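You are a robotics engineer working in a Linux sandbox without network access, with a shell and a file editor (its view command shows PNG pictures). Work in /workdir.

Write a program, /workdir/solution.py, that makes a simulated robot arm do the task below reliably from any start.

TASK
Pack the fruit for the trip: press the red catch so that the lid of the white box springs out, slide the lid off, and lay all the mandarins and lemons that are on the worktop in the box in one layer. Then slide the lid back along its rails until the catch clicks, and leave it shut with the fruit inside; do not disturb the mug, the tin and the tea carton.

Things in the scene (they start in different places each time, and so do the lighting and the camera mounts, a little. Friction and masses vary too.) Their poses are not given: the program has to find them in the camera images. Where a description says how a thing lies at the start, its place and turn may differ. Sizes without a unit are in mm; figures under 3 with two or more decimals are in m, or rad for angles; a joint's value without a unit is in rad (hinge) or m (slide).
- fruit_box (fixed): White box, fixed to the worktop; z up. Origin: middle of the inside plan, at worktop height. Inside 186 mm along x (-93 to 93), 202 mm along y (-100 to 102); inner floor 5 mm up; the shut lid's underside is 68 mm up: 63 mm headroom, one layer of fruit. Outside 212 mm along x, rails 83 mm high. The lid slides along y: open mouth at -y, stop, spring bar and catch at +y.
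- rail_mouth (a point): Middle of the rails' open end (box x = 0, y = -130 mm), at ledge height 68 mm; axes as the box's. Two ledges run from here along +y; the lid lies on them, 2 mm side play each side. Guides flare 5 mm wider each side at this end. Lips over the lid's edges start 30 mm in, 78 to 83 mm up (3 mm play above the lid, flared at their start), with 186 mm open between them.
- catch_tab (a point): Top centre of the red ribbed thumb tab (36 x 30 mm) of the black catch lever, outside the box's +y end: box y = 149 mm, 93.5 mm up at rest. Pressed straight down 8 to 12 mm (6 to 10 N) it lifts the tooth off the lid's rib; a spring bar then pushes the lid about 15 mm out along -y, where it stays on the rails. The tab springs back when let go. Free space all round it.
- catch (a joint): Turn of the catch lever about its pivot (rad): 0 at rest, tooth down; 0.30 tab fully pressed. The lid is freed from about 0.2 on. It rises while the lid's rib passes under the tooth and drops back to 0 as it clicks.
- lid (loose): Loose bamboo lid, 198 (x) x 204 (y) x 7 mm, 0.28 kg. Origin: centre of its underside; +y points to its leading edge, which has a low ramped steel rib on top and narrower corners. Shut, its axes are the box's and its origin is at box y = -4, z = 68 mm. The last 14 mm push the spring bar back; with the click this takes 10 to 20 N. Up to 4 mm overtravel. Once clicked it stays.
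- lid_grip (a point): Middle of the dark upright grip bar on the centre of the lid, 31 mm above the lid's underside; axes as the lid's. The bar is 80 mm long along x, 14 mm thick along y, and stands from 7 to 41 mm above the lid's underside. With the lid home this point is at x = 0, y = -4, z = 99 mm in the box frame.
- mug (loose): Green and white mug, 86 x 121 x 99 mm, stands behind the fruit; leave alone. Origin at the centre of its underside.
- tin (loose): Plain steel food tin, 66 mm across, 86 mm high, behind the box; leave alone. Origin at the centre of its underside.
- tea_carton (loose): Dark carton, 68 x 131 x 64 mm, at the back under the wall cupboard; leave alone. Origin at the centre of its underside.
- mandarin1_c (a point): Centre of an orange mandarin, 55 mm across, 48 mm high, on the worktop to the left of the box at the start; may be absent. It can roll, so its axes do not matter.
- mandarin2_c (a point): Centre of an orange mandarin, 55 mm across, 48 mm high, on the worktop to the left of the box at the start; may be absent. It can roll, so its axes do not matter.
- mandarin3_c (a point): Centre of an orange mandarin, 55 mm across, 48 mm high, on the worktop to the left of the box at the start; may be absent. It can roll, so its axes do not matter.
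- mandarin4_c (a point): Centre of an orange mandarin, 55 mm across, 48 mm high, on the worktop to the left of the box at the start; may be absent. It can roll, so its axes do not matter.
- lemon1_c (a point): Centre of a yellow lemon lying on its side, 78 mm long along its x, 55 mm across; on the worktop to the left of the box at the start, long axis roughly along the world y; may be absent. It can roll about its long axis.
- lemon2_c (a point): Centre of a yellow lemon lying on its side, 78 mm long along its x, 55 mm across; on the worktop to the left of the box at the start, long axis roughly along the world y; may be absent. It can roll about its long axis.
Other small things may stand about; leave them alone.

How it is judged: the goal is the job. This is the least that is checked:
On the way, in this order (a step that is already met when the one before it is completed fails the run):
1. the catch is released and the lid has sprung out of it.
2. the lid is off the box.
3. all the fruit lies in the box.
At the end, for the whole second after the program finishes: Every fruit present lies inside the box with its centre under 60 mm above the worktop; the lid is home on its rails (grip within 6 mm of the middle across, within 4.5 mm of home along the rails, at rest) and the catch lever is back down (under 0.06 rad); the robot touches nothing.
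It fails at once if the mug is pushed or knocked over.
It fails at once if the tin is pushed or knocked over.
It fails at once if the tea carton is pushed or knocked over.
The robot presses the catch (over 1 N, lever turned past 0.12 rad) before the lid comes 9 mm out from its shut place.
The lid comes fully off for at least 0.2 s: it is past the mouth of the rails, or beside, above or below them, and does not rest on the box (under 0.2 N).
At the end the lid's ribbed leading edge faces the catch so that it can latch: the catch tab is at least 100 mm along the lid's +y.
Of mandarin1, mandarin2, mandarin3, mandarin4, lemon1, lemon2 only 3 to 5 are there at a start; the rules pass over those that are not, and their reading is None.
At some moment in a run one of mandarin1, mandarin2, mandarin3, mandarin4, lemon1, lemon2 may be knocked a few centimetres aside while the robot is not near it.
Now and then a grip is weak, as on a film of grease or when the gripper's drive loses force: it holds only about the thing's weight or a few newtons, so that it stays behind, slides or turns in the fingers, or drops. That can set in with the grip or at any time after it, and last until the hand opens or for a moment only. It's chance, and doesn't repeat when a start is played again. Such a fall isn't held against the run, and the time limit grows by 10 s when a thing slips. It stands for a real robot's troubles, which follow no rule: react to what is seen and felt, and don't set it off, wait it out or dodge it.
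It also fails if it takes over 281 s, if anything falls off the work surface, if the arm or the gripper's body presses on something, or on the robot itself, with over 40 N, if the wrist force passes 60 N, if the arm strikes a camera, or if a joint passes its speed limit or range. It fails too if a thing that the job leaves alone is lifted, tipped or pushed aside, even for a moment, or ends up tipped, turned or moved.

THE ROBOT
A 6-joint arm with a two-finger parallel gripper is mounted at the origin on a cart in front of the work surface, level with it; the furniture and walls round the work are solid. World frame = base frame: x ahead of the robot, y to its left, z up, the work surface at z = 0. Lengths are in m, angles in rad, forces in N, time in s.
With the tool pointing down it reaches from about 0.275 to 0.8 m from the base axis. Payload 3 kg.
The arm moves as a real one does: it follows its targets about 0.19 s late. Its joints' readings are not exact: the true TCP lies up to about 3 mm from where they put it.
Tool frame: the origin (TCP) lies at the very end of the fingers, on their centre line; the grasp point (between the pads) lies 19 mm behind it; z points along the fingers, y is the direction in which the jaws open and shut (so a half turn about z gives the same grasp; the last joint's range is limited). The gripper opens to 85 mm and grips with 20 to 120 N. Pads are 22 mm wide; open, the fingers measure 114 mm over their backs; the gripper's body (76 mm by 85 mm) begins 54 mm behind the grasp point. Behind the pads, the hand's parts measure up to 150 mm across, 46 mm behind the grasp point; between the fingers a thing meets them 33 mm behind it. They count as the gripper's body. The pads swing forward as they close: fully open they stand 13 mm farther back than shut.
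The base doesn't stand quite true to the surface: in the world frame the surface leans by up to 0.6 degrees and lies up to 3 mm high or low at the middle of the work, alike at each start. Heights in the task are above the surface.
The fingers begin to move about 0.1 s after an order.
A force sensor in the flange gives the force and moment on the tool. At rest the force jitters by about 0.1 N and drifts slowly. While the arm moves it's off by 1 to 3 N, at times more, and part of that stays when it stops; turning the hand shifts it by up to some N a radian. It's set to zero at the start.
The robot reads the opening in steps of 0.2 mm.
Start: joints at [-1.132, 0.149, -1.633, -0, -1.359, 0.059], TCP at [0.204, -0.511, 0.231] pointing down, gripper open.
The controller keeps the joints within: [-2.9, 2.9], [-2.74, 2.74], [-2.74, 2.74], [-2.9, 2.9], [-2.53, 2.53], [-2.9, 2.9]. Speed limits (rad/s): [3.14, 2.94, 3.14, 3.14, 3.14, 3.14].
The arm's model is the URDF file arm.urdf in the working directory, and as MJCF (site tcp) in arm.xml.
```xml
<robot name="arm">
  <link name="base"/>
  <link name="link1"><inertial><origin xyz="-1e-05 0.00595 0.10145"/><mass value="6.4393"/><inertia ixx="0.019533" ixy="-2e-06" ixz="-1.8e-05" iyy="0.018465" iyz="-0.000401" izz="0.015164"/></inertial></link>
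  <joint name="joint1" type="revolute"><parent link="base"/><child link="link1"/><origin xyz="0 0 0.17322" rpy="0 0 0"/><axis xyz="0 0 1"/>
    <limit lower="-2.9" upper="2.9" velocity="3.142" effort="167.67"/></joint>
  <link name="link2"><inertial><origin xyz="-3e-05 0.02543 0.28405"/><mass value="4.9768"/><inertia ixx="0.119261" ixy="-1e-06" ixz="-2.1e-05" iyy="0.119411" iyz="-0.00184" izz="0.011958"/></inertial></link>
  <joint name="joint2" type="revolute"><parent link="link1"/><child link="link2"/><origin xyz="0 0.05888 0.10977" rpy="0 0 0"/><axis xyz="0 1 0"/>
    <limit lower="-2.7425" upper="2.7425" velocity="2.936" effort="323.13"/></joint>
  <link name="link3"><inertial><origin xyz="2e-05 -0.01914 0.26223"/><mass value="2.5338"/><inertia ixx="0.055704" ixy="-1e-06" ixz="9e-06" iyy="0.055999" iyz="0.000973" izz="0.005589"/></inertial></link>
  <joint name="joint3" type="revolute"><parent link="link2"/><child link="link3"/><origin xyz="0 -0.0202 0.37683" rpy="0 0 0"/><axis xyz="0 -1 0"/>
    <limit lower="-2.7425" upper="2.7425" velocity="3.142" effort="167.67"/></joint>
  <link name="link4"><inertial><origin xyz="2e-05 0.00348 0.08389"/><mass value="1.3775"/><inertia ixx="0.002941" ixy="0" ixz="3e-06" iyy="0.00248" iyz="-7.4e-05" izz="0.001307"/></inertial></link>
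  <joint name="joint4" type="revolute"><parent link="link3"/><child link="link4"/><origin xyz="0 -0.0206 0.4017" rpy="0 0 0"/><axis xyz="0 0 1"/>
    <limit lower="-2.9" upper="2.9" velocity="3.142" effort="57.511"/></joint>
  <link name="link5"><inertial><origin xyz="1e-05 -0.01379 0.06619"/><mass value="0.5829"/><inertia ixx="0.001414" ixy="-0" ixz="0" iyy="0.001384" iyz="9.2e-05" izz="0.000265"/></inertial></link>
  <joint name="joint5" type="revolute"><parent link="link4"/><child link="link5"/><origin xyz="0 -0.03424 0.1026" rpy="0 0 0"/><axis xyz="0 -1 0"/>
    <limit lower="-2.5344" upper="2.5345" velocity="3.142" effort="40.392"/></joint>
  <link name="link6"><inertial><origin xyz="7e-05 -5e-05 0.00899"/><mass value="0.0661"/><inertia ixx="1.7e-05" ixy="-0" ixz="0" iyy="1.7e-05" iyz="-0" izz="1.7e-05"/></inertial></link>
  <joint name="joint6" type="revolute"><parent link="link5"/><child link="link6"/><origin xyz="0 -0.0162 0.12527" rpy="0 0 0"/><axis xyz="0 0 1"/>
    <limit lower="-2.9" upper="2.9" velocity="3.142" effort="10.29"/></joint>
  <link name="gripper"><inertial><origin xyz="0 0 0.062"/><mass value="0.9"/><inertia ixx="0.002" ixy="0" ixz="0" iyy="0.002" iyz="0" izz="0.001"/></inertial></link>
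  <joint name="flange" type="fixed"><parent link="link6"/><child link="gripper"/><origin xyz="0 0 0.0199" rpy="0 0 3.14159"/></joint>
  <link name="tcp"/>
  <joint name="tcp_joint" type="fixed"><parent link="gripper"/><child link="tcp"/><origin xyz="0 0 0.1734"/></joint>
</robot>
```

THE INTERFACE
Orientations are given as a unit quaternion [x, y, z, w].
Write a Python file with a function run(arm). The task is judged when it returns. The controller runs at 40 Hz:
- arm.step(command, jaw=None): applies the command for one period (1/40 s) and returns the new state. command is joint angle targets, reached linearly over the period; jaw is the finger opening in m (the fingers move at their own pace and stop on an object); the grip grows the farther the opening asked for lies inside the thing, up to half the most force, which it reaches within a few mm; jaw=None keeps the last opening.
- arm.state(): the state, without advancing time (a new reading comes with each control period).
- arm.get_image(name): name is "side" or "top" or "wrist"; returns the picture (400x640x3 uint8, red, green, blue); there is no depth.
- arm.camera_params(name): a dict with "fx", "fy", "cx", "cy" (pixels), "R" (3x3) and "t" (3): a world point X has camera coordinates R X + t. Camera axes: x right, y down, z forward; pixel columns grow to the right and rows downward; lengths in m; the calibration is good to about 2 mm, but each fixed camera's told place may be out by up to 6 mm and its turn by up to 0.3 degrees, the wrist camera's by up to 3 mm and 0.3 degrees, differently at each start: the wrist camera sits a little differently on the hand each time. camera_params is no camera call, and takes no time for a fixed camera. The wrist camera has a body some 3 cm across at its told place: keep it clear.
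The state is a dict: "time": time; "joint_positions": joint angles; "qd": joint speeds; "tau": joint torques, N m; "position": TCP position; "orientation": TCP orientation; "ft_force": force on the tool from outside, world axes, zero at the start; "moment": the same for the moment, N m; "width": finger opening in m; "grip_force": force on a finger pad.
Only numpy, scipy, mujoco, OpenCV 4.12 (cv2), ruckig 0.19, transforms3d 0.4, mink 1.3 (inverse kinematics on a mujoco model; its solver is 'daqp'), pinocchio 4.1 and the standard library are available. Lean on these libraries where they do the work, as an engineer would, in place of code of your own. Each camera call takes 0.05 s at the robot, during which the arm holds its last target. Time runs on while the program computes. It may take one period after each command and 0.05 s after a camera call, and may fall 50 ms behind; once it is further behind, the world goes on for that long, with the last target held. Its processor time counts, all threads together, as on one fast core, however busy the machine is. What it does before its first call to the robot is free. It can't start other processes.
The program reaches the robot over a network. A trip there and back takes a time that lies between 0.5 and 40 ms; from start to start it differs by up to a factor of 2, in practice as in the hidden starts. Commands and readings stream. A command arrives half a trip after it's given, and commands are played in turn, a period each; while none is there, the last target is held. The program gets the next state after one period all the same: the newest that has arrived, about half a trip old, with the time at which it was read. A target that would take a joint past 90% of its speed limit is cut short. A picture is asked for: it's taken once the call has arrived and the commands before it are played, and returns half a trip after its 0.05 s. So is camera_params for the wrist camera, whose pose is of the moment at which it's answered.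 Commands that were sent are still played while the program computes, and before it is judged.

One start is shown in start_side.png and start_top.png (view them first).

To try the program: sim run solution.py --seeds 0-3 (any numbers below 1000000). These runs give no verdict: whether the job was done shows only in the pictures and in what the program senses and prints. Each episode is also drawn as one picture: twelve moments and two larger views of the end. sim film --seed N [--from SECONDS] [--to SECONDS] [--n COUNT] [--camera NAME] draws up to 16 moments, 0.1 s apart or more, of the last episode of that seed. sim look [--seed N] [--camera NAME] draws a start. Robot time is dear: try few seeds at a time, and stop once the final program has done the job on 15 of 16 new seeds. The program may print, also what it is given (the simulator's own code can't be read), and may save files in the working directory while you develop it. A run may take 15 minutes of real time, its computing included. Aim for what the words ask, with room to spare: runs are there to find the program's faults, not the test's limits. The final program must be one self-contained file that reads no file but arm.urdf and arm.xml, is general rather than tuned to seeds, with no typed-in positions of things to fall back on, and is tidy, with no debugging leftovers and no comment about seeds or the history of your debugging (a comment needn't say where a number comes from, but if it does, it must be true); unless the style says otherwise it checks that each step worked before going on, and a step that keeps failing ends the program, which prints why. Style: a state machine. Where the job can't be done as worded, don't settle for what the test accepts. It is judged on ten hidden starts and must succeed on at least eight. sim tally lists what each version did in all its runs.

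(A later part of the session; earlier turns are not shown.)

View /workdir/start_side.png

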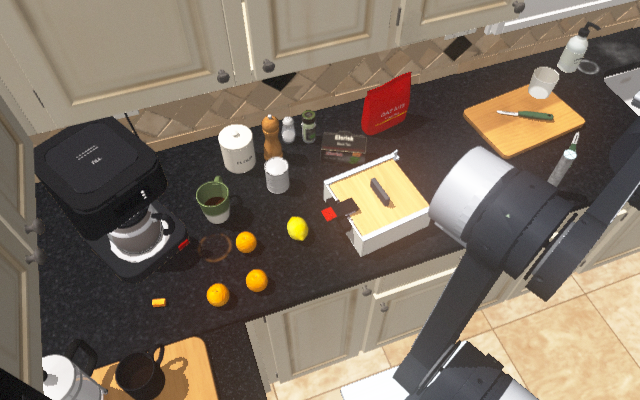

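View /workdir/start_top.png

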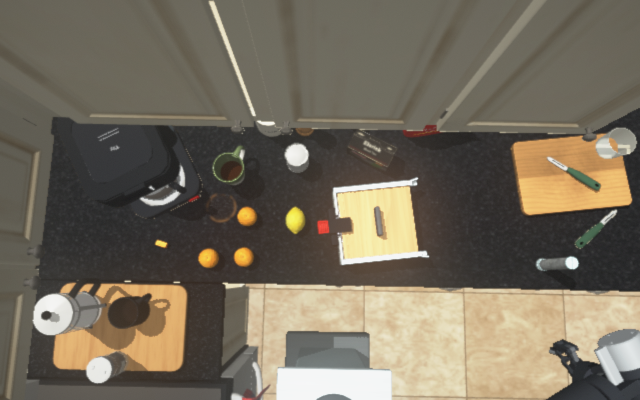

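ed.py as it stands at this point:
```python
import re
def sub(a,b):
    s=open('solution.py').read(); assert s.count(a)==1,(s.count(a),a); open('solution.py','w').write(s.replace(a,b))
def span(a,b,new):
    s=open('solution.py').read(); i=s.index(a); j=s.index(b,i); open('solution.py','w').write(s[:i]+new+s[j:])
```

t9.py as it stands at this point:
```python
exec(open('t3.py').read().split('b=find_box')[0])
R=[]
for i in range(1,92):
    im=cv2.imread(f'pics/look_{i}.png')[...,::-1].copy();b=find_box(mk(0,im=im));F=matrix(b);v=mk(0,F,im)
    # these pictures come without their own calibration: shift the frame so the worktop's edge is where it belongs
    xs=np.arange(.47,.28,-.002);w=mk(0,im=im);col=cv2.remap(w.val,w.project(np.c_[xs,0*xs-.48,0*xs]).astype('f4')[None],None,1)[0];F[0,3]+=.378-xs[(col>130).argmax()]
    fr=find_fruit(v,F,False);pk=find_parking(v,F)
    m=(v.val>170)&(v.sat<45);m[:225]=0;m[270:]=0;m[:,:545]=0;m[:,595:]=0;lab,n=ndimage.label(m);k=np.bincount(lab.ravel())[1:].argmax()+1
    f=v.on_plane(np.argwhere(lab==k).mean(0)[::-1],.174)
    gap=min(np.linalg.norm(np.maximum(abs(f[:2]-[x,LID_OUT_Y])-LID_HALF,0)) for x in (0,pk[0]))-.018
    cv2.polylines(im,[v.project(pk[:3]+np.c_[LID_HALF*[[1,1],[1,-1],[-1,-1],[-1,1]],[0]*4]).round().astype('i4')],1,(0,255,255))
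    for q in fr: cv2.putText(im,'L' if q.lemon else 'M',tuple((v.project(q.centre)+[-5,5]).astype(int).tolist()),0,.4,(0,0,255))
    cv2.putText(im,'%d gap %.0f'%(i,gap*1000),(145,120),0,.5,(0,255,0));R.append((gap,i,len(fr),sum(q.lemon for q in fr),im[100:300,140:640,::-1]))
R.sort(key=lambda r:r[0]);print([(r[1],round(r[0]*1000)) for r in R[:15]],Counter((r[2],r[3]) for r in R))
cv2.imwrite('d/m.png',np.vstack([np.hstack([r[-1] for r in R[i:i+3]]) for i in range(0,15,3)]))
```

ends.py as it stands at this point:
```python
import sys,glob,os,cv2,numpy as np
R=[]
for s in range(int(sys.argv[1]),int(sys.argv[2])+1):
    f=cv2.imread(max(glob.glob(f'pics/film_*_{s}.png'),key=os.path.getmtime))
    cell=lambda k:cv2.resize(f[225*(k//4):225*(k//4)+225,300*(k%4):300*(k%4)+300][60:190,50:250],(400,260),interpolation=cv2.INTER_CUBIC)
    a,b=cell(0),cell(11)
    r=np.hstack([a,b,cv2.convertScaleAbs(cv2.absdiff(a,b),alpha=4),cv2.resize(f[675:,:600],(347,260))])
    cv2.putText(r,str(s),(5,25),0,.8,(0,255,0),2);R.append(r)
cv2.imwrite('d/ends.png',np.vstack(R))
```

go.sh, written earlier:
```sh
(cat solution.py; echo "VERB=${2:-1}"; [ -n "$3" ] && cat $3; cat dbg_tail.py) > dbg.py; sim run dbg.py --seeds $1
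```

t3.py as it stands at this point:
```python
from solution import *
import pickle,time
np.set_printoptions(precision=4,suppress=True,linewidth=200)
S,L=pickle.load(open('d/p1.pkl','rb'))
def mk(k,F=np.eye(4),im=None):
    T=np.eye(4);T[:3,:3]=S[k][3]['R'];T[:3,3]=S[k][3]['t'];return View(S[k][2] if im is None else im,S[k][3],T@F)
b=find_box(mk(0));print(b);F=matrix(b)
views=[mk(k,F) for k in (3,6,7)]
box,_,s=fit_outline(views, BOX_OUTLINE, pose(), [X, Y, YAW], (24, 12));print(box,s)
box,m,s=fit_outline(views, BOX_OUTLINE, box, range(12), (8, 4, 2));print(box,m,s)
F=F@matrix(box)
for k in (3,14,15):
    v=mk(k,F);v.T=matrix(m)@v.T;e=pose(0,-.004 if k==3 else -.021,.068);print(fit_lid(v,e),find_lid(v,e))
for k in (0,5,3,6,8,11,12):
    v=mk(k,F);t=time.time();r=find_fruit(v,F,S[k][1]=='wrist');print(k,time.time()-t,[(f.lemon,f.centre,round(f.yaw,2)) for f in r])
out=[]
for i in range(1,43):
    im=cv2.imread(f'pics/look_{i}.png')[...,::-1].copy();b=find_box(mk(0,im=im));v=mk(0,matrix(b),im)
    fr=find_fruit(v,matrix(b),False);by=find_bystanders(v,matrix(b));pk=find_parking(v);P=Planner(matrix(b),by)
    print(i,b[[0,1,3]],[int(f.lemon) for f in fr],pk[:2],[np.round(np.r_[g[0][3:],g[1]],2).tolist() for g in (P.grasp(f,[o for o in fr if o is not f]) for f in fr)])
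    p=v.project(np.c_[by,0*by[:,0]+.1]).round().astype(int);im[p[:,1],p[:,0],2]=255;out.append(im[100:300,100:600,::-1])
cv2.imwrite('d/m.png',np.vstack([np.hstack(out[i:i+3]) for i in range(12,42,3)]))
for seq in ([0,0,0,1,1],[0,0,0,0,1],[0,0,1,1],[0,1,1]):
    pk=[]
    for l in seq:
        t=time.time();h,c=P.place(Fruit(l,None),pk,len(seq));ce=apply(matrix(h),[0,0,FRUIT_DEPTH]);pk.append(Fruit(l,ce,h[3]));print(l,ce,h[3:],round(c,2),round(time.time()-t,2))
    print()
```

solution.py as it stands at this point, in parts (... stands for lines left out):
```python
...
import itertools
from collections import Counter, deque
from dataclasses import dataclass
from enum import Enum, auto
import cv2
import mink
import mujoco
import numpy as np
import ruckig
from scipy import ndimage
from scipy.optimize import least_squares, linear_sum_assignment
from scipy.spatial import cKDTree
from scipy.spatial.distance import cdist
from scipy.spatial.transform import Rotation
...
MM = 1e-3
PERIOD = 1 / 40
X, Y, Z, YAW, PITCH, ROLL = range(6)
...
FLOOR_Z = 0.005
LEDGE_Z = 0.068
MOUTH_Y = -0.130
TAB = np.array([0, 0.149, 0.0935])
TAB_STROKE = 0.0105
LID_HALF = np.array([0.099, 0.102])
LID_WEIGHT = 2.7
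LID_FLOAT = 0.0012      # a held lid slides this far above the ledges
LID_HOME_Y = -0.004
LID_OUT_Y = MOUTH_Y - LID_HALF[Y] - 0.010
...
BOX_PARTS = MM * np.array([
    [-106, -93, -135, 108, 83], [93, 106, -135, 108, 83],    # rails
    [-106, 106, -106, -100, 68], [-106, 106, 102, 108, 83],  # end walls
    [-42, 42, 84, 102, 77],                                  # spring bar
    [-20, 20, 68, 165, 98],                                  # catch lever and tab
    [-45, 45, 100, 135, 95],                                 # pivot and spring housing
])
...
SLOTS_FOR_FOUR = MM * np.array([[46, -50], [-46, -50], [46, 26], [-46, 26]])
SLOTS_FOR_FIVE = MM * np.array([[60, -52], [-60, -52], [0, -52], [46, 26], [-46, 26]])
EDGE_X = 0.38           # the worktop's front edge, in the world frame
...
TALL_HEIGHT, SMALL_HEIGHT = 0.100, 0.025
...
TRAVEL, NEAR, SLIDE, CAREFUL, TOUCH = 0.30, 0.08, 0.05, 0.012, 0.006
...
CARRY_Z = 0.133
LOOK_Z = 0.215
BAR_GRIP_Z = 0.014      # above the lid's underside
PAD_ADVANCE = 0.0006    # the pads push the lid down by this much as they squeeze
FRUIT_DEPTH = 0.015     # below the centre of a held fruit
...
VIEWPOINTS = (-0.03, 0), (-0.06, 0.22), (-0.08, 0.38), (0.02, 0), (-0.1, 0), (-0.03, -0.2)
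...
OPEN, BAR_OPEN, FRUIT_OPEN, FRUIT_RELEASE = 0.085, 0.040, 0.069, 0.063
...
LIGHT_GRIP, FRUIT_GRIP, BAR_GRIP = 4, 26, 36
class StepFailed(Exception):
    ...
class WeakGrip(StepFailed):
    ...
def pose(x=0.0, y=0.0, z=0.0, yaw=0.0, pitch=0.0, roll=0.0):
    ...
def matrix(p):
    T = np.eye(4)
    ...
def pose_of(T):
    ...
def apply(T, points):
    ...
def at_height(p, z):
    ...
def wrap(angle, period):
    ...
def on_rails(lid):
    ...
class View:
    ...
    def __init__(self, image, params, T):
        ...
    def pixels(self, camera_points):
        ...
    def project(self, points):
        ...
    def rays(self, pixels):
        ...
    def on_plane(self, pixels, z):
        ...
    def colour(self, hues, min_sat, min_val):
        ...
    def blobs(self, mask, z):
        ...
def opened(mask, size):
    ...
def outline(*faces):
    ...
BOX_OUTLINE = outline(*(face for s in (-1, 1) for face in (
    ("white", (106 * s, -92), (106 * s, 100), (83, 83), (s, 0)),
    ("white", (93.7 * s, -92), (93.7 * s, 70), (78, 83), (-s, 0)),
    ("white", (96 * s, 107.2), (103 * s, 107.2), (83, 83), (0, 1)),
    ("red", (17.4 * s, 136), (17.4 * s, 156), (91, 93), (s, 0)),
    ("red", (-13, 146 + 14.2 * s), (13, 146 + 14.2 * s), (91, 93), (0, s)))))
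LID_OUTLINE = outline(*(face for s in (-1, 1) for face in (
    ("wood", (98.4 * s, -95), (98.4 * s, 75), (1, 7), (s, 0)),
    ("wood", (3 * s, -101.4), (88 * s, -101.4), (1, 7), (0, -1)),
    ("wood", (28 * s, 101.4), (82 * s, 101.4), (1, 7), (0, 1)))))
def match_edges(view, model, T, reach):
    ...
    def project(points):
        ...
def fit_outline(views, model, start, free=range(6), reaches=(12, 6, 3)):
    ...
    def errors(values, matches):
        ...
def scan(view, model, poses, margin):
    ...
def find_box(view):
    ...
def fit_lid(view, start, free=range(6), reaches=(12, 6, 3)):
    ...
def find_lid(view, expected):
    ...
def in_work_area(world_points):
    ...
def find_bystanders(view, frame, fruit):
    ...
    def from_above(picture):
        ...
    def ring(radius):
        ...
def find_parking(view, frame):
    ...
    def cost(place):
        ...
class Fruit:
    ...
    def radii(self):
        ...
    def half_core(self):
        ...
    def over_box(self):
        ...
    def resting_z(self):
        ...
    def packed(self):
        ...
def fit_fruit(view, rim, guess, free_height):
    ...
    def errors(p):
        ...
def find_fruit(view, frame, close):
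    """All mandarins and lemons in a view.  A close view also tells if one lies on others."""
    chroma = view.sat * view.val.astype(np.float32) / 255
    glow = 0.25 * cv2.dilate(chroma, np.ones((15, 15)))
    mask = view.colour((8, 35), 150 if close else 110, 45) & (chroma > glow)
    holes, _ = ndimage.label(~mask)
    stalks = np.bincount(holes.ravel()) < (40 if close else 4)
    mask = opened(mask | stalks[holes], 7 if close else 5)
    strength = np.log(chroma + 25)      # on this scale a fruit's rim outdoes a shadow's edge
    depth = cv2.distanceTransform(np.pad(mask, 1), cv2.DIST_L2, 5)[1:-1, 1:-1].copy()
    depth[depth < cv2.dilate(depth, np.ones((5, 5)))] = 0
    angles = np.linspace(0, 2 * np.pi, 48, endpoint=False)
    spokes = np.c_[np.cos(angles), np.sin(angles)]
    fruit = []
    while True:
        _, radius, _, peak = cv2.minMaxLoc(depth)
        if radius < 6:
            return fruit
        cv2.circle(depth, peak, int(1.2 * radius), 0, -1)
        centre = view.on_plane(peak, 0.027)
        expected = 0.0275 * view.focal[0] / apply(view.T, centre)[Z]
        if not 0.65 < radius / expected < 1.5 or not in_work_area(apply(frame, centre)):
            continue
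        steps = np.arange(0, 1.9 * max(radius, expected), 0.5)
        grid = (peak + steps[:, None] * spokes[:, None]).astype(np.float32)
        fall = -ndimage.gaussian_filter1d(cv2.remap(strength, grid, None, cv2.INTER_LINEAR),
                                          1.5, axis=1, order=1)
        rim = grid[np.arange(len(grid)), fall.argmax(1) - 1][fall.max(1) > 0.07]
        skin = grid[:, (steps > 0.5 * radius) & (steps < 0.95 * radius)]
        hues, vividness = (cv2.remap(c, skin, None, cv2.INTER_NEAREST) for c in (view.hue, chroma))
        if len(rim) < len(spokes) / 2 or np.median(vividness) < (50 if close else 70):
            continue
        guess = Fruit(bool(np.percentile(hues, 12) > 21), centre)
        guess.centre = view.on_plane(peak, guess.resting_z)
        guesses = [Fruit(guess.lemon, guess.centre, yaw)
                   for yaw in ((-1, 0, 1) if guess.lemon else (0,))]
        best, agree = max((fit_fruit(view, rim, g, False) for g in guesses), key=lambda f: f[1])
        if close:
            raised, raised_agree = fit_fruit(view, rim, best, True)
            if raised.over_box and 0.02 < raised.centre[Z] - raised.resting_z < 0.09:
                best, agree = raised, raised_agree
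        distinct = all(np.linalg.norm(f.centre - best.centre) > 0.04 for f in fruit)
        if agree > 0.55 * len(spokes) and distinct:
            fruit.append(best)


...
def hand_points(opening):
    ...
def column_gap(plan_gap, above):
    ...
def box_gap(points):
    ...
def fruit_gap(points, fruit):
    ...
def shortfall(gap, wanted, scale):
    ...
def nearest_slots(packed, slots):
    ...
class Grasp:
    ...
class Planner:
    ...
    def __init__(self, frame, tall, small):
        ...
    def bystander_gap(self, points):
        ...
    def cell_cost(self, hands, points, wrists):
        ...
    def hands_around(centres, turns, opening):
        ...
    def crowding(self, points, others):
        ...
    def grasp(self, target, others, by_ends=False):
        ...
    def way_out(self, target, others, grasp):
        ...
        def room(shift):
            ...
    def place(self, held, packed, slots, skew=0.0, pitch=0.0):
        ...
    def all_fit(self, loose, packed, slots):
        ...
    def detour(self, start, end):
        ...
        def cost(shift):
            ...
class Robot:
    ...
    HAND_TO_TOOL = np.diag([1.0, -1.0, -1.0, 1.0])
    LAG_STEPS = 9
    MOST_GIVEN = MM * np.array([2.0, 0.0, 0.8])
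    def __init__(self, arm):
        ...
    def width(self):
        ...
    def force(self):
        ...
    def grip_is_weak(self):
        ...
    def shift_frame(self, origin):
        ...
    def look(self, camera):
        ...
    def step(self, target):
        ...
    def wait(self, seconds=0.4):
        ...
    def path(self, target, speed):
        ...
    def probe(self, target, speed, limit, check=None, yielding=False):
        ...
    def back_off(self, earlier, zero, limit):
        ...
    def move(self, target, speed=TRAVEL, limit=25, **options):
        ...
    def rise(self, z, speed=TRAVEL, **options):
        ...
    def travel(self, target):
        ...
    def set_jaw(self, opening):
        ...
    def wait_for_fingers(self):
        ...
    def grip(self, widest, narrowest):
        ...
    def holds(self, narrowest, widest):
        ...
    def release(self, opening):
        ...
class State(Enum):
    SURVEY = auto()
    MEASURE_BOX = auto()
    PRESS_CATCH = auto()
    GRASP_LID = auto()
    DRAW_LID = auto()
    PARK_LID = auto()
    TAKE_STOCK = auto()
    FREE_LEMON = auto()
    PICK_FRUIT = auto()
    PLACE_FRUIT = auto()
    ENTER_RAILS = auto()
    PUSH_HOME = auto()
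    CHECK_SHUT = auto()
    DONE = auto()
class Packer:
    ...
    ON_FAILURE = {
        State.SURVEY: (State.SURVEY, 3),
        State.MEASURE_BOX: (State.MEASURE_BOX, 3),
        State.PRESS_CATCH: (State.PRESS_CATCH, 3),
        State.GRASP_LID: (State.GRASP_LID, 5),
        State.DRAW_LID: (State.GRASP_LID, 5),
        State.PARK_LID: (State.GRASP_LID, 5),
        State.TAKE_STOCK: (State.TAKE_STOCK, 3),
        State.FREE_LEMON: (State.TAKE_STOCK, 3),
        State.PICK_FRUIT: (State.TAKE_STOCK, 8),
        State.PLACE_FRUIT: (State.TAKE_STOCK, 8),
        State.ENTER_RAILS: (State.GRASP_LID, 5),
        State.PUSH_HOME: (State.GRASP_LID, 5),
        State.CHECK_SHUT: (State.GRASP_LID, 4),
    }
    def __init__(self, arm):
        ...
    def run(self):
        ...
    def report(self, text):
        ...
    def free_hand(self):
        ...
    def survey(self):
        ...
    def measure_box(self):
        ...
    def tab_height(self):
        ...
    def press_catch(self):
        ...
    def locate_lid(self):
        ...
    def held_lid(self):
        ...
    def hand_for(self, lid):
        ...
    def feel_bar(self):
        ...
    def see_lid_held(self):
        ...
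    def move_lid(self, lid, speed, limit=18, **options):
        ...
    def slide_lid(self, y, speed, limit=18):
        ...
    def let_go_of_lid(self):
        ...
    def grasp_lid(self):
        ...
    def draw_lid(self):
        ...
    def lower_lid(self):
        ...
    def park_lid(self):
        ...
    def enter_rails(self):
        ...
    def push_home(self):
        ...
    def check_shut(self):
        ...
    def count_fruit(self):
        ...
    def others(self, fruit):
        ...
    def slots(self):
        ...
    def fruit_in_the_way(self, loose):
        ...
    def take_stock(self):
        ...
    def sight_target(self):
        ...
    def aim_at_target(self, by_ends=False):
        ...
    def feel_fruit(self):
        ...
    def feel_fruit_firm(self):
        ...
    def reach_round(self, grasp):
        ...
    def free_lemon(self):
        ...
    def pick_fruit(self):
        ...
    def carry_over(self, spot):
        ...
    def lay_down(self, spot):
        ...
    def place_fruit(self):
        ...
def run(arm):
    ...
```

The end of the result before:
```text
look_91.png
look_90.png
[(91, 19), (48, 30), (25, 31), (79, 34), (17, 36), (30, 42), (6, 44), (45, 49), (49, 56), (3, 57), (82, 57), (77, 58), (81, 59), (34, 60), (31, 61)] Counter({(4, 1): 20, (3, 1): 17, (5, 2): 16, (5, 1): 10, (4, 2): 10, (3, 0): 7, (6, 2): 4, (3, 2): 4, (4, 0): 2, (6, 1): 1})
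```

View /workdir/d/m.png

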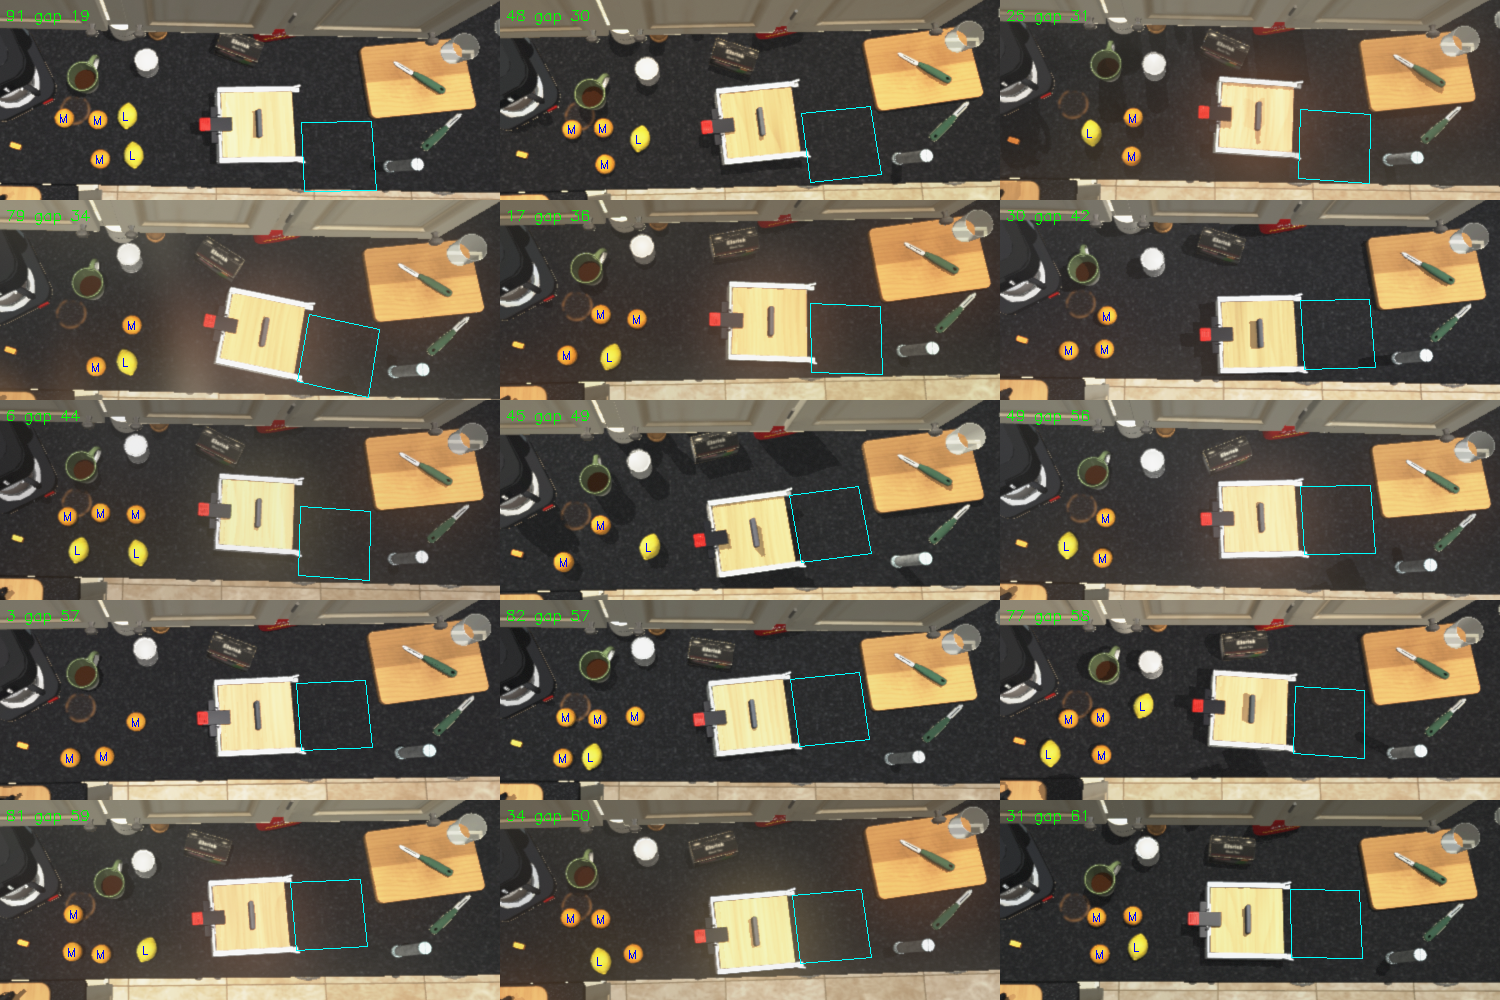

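```bash
cd /workdir; cat > t10.py <<'E'
exec(open('t3.py').read().split('b=find_box')[0])
C=[]
for i in range(1,92):
    im=cv2.imread(f'pics/look_{i}.png')[...,::-1].copy();b=find_box(mk(0,im=im));F=matrix(b);v=mk(0,F,im)
    xs=np.arange(.47,.28,-.002);w=mk(0,im=im);col=cv2.remap(w.val,w.project(np.c_[xs,0*xs-.48,0*xs]).astype('f4')[None],None,1)[0];F[0,3]+=.378-xs[(col>130).argmax()]
    ch=v.sat*v.val.astype('f4')/255
    for f in find_fruit(v,F,False):
        p=v.project(f.centre).round().astype(int);m=cv2.circle(np.zeros((400,640),'u1'),tuple(p.tolist()),8,1,-1)>0
        t=cv2.resize(cv2.getRectSubPix(im,(50,50),tuple(map(float,p)))[...,::-1],(150,150));c=np.median(ch[m])
        cv2.putText(t,'%d c%d'%(i,c),(2,14),0,.5,(0,255,0));C.append((c,i,apply(F,f.centre)[:2],np.median(v.sat[m]),t))
C.sort(key=lambda c:c[0])
for c in C[:20]: print(c[:4])
cv2.imwrite('d/m.png',np.vstack([np.hstack([c[-1] for c in C[i:i+10]]) for i in (0,10,20)]))
E
python3 t10.py
```

View /workdir/d/m.png

```text
(np.float32(62.160786), 42, array([0.4005, 0.6553]), np.float64(122.0))
(np.float32(76.82745), 51, array([0.3868, 0.674 ]), np.float64(137.0))
(np.float32(78.776474), 70, array([0.3869, 0.6754]), np.float64(123.0))
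(np.float32(79.26275), 90, array([0.3917, 0.6668]), np.float64(124.0))
(np.float32(82.305885), 37, array([0.3859, 0.6384]), np.float64(133.0))
(np.float32(98.79216), 6, array([0.3906, 0.6444]), np.float64(131.0))
(np.float32(103.77255), 25, array([0.385 , 0.6589]), np.float64(132.0))
(np.float32(110.066666), 68, array([0.3918, 0.6496]), np.float64(128.0))
(np.float32(110.56078), 49, array([0.3952, 0.6332]), np.float64(122.0))
(np.float32(110.68235), 79, array([0.393 , 0.6691]), np.float64(126.0))
(np.float32(112.745094), 86, array([0.3989, 0.6416]), np.float64(126.0))
(np.float32(113.38824), 21, array([0.394 , 0.6536]), np.float64(123.0))
(np.float32(114.82353), 12, array([0.3994, 0.6483]), np.float64(124.0))
(np.float32(115.247055), 53, array([0.3849, 0.6169]), np.float64(127.0))
(np.float32(115.30196), 27, array([0.3885, 0.6542]), np.float64(131.0))
(np.float32(116.988235), 91, array([0.3891, 0.6499]), np.float64(130.0))
(np.float32(118.37647), 84, array([0.3913, 0.6581]), np.float64(127.0))
(np.float32(120.97255), 23, array([0.3965, 0.6653]), np.float64(133.0))
(np.float32(147.35686), 78, array([0.5982, 0.1611]), np.float64(154.0))
(np.float32(147.96078), 32, array([0.4961, 0.2369]), np.float64(154.0))
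```

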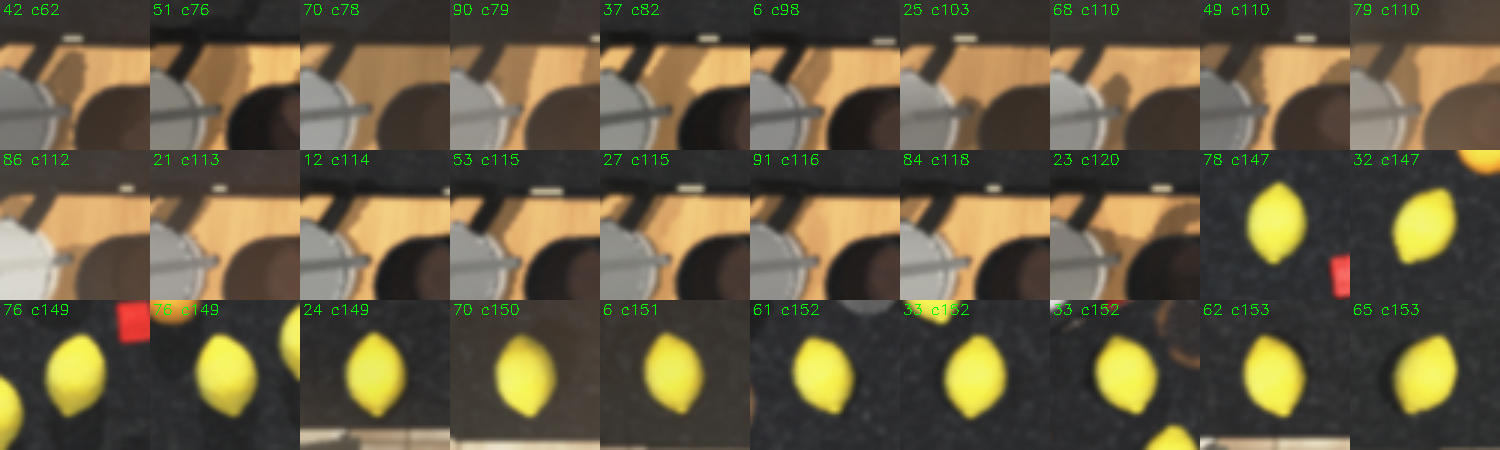

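```bash
cd /workdir; python3 - <<'E'
from ed import *
span('        hues, vividness =','        guess.centre =','''        hues, saturations, chromas = (cv2.remap(channel, skin, None, cv2.INTER_NEAREST)
                                      for channel in (view.hue, view.sat, chroma))
        guess = Fruit(bool(np.percentile(hues, 12) > 21), centre)
        stain = np.median(chromas) < (50 if close else 70)
        wood = not guess.lemon and np.median(saturations) < 143
        if stain or wood or len(rim) < len(spokes) / 2:
            continue
''')
E
python3 t10.py | head -2; python3 t9.py; bash go.sh 101 1
```

```text
(np.float32(147.35686), 78, array([0.5982, 0.1611]), np.float64(154.0))
(np.float32(147.96078), 32, array([0.4961, 0.2369]), np.float64(154.0))
[(91, 19), (48, 30), (25, 31), (79, 34), (17, 36), (30, 42), (6, 44), (45, 49), (49, 56), (3, 57), (82, 57), (77, 58), (81, 59), (34, 60), (31, 61)] Counter({(3, 1): 23, (5, 2): 16, (4, 1): 16, (4, 2): 14, (5, 1): 9, (3, 0): 8, (3, 2): 4, (4, 0): 1})
seed 101: ran (167.75 s, 5.33 s of it while the program computed)
  peaks (forces smoothed over 0.04 s; joint_speed as a share of its limit): {'wrist_N': 24.2, 'joint_speed': 0.41}
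  printed:
      0.0 SURVEY      F[0. 0. 0.] [ 0. -4. 68.  0.  0.  0.] g0
      0.0 MEASURE_BOX F[3.1 6.5 1.8] [ 556.3 -190.     2.7    1.8    0.5    0.4][ 0.1  0.2  0.1  0.1  0.  -0.1] n=5 shut -4.6
      9.5 PRESS_CATCH F[4.6 5.6 4.6] [  0.  -22.9  68.    0.1   0.    0. ] g0
     19.3 GRASP_LID   F[1.1 4.  4.4] [  0.  -22.8  69.2   0.    0.    0. ] g19
     24.0 DRAW_LID    F[ 3.9  7.8 10.4] [   0. -242.   70.    0.    0.    0.] g53
     29.2 PARK_LID    F[ 1.8  1.  10.9] [ -39.9 -241.7    0.     0.2    0.     0. ] g0
     38.4 TAKE_STOCK  F[1.  2.5 1.3] L(33 368 27 y-5) L(-82 348 27 y5) M(-18 437 24) M(-91 444 24) M(28 551 24)
     40.3 PICK_FRUIT  F[ 2.6  4.  14.9] [-89.1 444.6 133.    0.    0.    0. ] w51.1 g39
     50.1 PLACE_FRUIT F[1.2 1.6 6. ] [ 60.9 -49.6  14.7  -0.  -11.5 -13.8] zmin 18.4
     57.7 TAKE_STOCK  F[1.4 1.4 2.2] M(61 -48 29) L(33 368 27 y-5) L(-82 348 27 y5) M(-18 436 24) M(28 551 24)
     59.8 PICK_FRUIT  F[ 3.5  2.1 13.2] [-15.8 436.5 133.    0.    0.    0. ] w49.0 g39
     70.4 PLACE_FRUIT F[1.7 1.8 8.9] [-60.9 -49.6  14.7   0.   11.5 -13.8] zmin 18.3
     78.0 TAKE_STOCK  F[1.2 1.4 1.9] M(62 -48 29) M(-63 -46 29) L(33 368 27 y-5) L(-82 348 27 y5) M(28 551 24)
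     80.0 PICK_FRUIT  F[ 2.8  1.3 11.8] [ 34.4 550.  133.    0.  -11.5   0. ] w52.1 g38
     90.7 PLACE_FRUIT F[2.6 2.4 9.4] [  0.  -49.6  14.4   0.    0.  -13.8] zmin 17.2
     98.8 TAKE_STOCK  F[1.3 0.9 1.2] M(61 -48 29) M(-4 -49 29) M(-63 -46 29) L(33 367 27 y-5) L(-82 348 27 y6)
    100.8 PICK_FRUIT  F[ 3.3  1.4 15.1] [-78.2 348.7 133.    3.2   0.    0. ] w52.3 g38
    110.7 PLACE_FRUIT F[ 1.6  1.8 11.4] [-46.   26.   17.5  22.9   0.    0. ] zmin 16.7
    118.7 TAKE_STOCK  F[1.  1.6 1.2] M(61 -48 29) M(-4 -49 29) L(-48 25 32 y24) M(-63 -47 29) L(33 367 27 y-5)
    120.8 PICK_FRUIT  F[ 3.9  1.8 13.8] [ 36.  367.1 133.   -8.2   0.    0. ] w52.6 g37
    130.6 PLACE_FRUIT F[1.3 2.8 9.6] [ 46.   26.   17.5 -22.9   0.    0. ] zmin 16.6
    138.7 TAKE_STOCK  F[1.  1.4 1.6] L(44 26 32 y-17) M(61 -48 29) M(-4 -49 29) L(-48 25 32 y24) M(-63 -47 29)
    140.8 GRASP_LID   F[1.  1.6 5. ] [ -39.9 -242.     1.2    0.2    0.     0. ] g19
    146.9 DRAW_LID    F[3.2 2.  6.2] [ -39.9 -242.     8.4    0.2    0.     0. ] g53
    147.3 ENTER_RAILS F[ 2.5  2.7 10.2] [   0. -177.   69.    0.    0.    0.] g52
    155.3 PUSH_HOME   F[ 2.9 24.1  3.9] [ 0.  -1.1 69.   0.   0.   0. ] g0
    164.5 CHECK_SHUT  F[1.3 1.5 1.6] [ 0.  -4.6 68.   0.1  0.   0. ] g0
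    [166.2 s] the lid is latched with 5 of 5 fruit in the box
    tag 6220
seed 101 drawn, picture: /workdir/pics/film_18_101.png
1 run
```

```bash
cd /workdir; awk 'length>100{print FNR}' solution.py; grep -n -i -E "seed|debug|pickle|imwrite" solution.py; md5sum solution.py; sim run solution.py --seeds 200-207 | tee d/b1.txt | grep -v drawn; python3 ends.py 200 207
```

View /workdir/d/ends.png

```text
10f9ca4f806efd0d2cd04f43f93d1db6  solution.py
seed 200: ran (125.94 s, 2.81 s of it while the program computed)
  peaks (forces smoothed over 0.04 s; joint_speed as a share of its limit): {'wrist_N': 25.02, 'joint_speed': 0.41}
  printed:
    [124.5 s] the lid is latched with 3 of 3 fruit in the box
seed 201: ran (121.94 s, 3.06 s of it while the program computed)
  peaks (forces smoothed over 0.04 s; joint_speed as a share of its limit): {'wrist_N': 25.51, 'joint_speed': 0.41}
  printed:
    [120.5 s] the lid is latched with 3 of 3 fruit in the box
seed 202: ran (165.57 s, 6.12 s of it while the program computed)
  peaks (forces smoothed over 0.04 s; joint_speed as a share of its limit): {'wrist_N': 25.96, 'joint_speed': 0.41}
  printed:
    [164.1 s] the lid is latched with 5 of 5 fruit in the box
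seed 203: ran (164.85 s, 5.21 s of it while the program computed)
  peaks (forces smoothed over 0.04 s; joint_speed as a share of its limit): {'wrist_N': 25.5, 'joint_speed': 0.41}
  printed:
    [163.4 s] the lid is latched with 5 of 5 fruit in the box
seed 204: ran (142.89 s, 4.18 s of it while the program computed)
  peaks (forces smoothed over 0.04 s; joint_speed as a share of its limit): {'wrist_N': 25.71, 'joint_speed': 0.41}
  printed:
    [141.5 s] the lid is latched with 4 of 4 fruit in the box
seed 205: ran (229.24 s, 8.47 s of it while the program computed)
  peaks (forces smoothed over 0.04 s; joint_speed as a share of its limit): {'wrist_N': 17.08, 'joint_speed': 0.51}
  printed:
    [112.2 s] PICK_FRUIT failed: the fruit does not lie still
    [128.9 s] PICK_FRUIT failed: the fruit does not lie still
    [145.3 s] PICK_FRUIT failed: the fruit does not lie still
    [161.5 s] PICK_FRUIT failed: the fruit does not lie still
    [178.1 s] PICK_FRUIT failed: the fruit does not lie still
    [194.5 s] PICK_FRUIT failed: the fruit does not lie still
    [211.1 s] PICK_FRUIT failed: the fruit does not lie still
    [227.4 s] PICK_FRUIT failed: the fruit does not lie still
    [227.9 s] giving up: PICK_FRUIT failed 8 times
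seed 206: ran (146.01 s, 4.32 s of it while the program computed)
  peaks (forces smoothed over 0.04 s; joint_speed as a share of its limit): {'wrist_N': 24.61, 'joint_speed': 0.41}
  printed:
    [144.6 s] the lid is latched with 4 of 4 fruit in the box
seed 207: ran (89.48 s, 2.72 s of it while the program computed)
  peaks (forces smoothed over 0.04 s; joint_speed as a share of its limit): {'wrist_N': 15.42, 'joint_speed': 0.41}
  printed:
    [ 79.9 s] PICK_FRUIT failed: there is no room for the fingers round the fruit
    [ 81.3 s] PICK_FRUIT failed: there is no room for the fingers round the fruit
    [ 82.3 s] PICK_FRUIT failed: there is no room for the fingers round the fruit
    [ 83.4 s] PICK_FRUIT failed: there is no room for the fingers round the fruit
    [ 84.5 s] PICK_FRUIT failed: there is no room for the fingers round the fruit
    [ 85.5 s] PICK_FRUIT failed: there is no room for the fingers round the fruit
    [ 86.5 s] PICK_FRUIT failed: there is no room for the fingers round the fruit
    [ 87.5 s] PICK_FRUIT failed: there is no room for the fingers round the fruit
    [ 88.2 s] giving up: PICK_FRUIT failed 8 times
8 run
```

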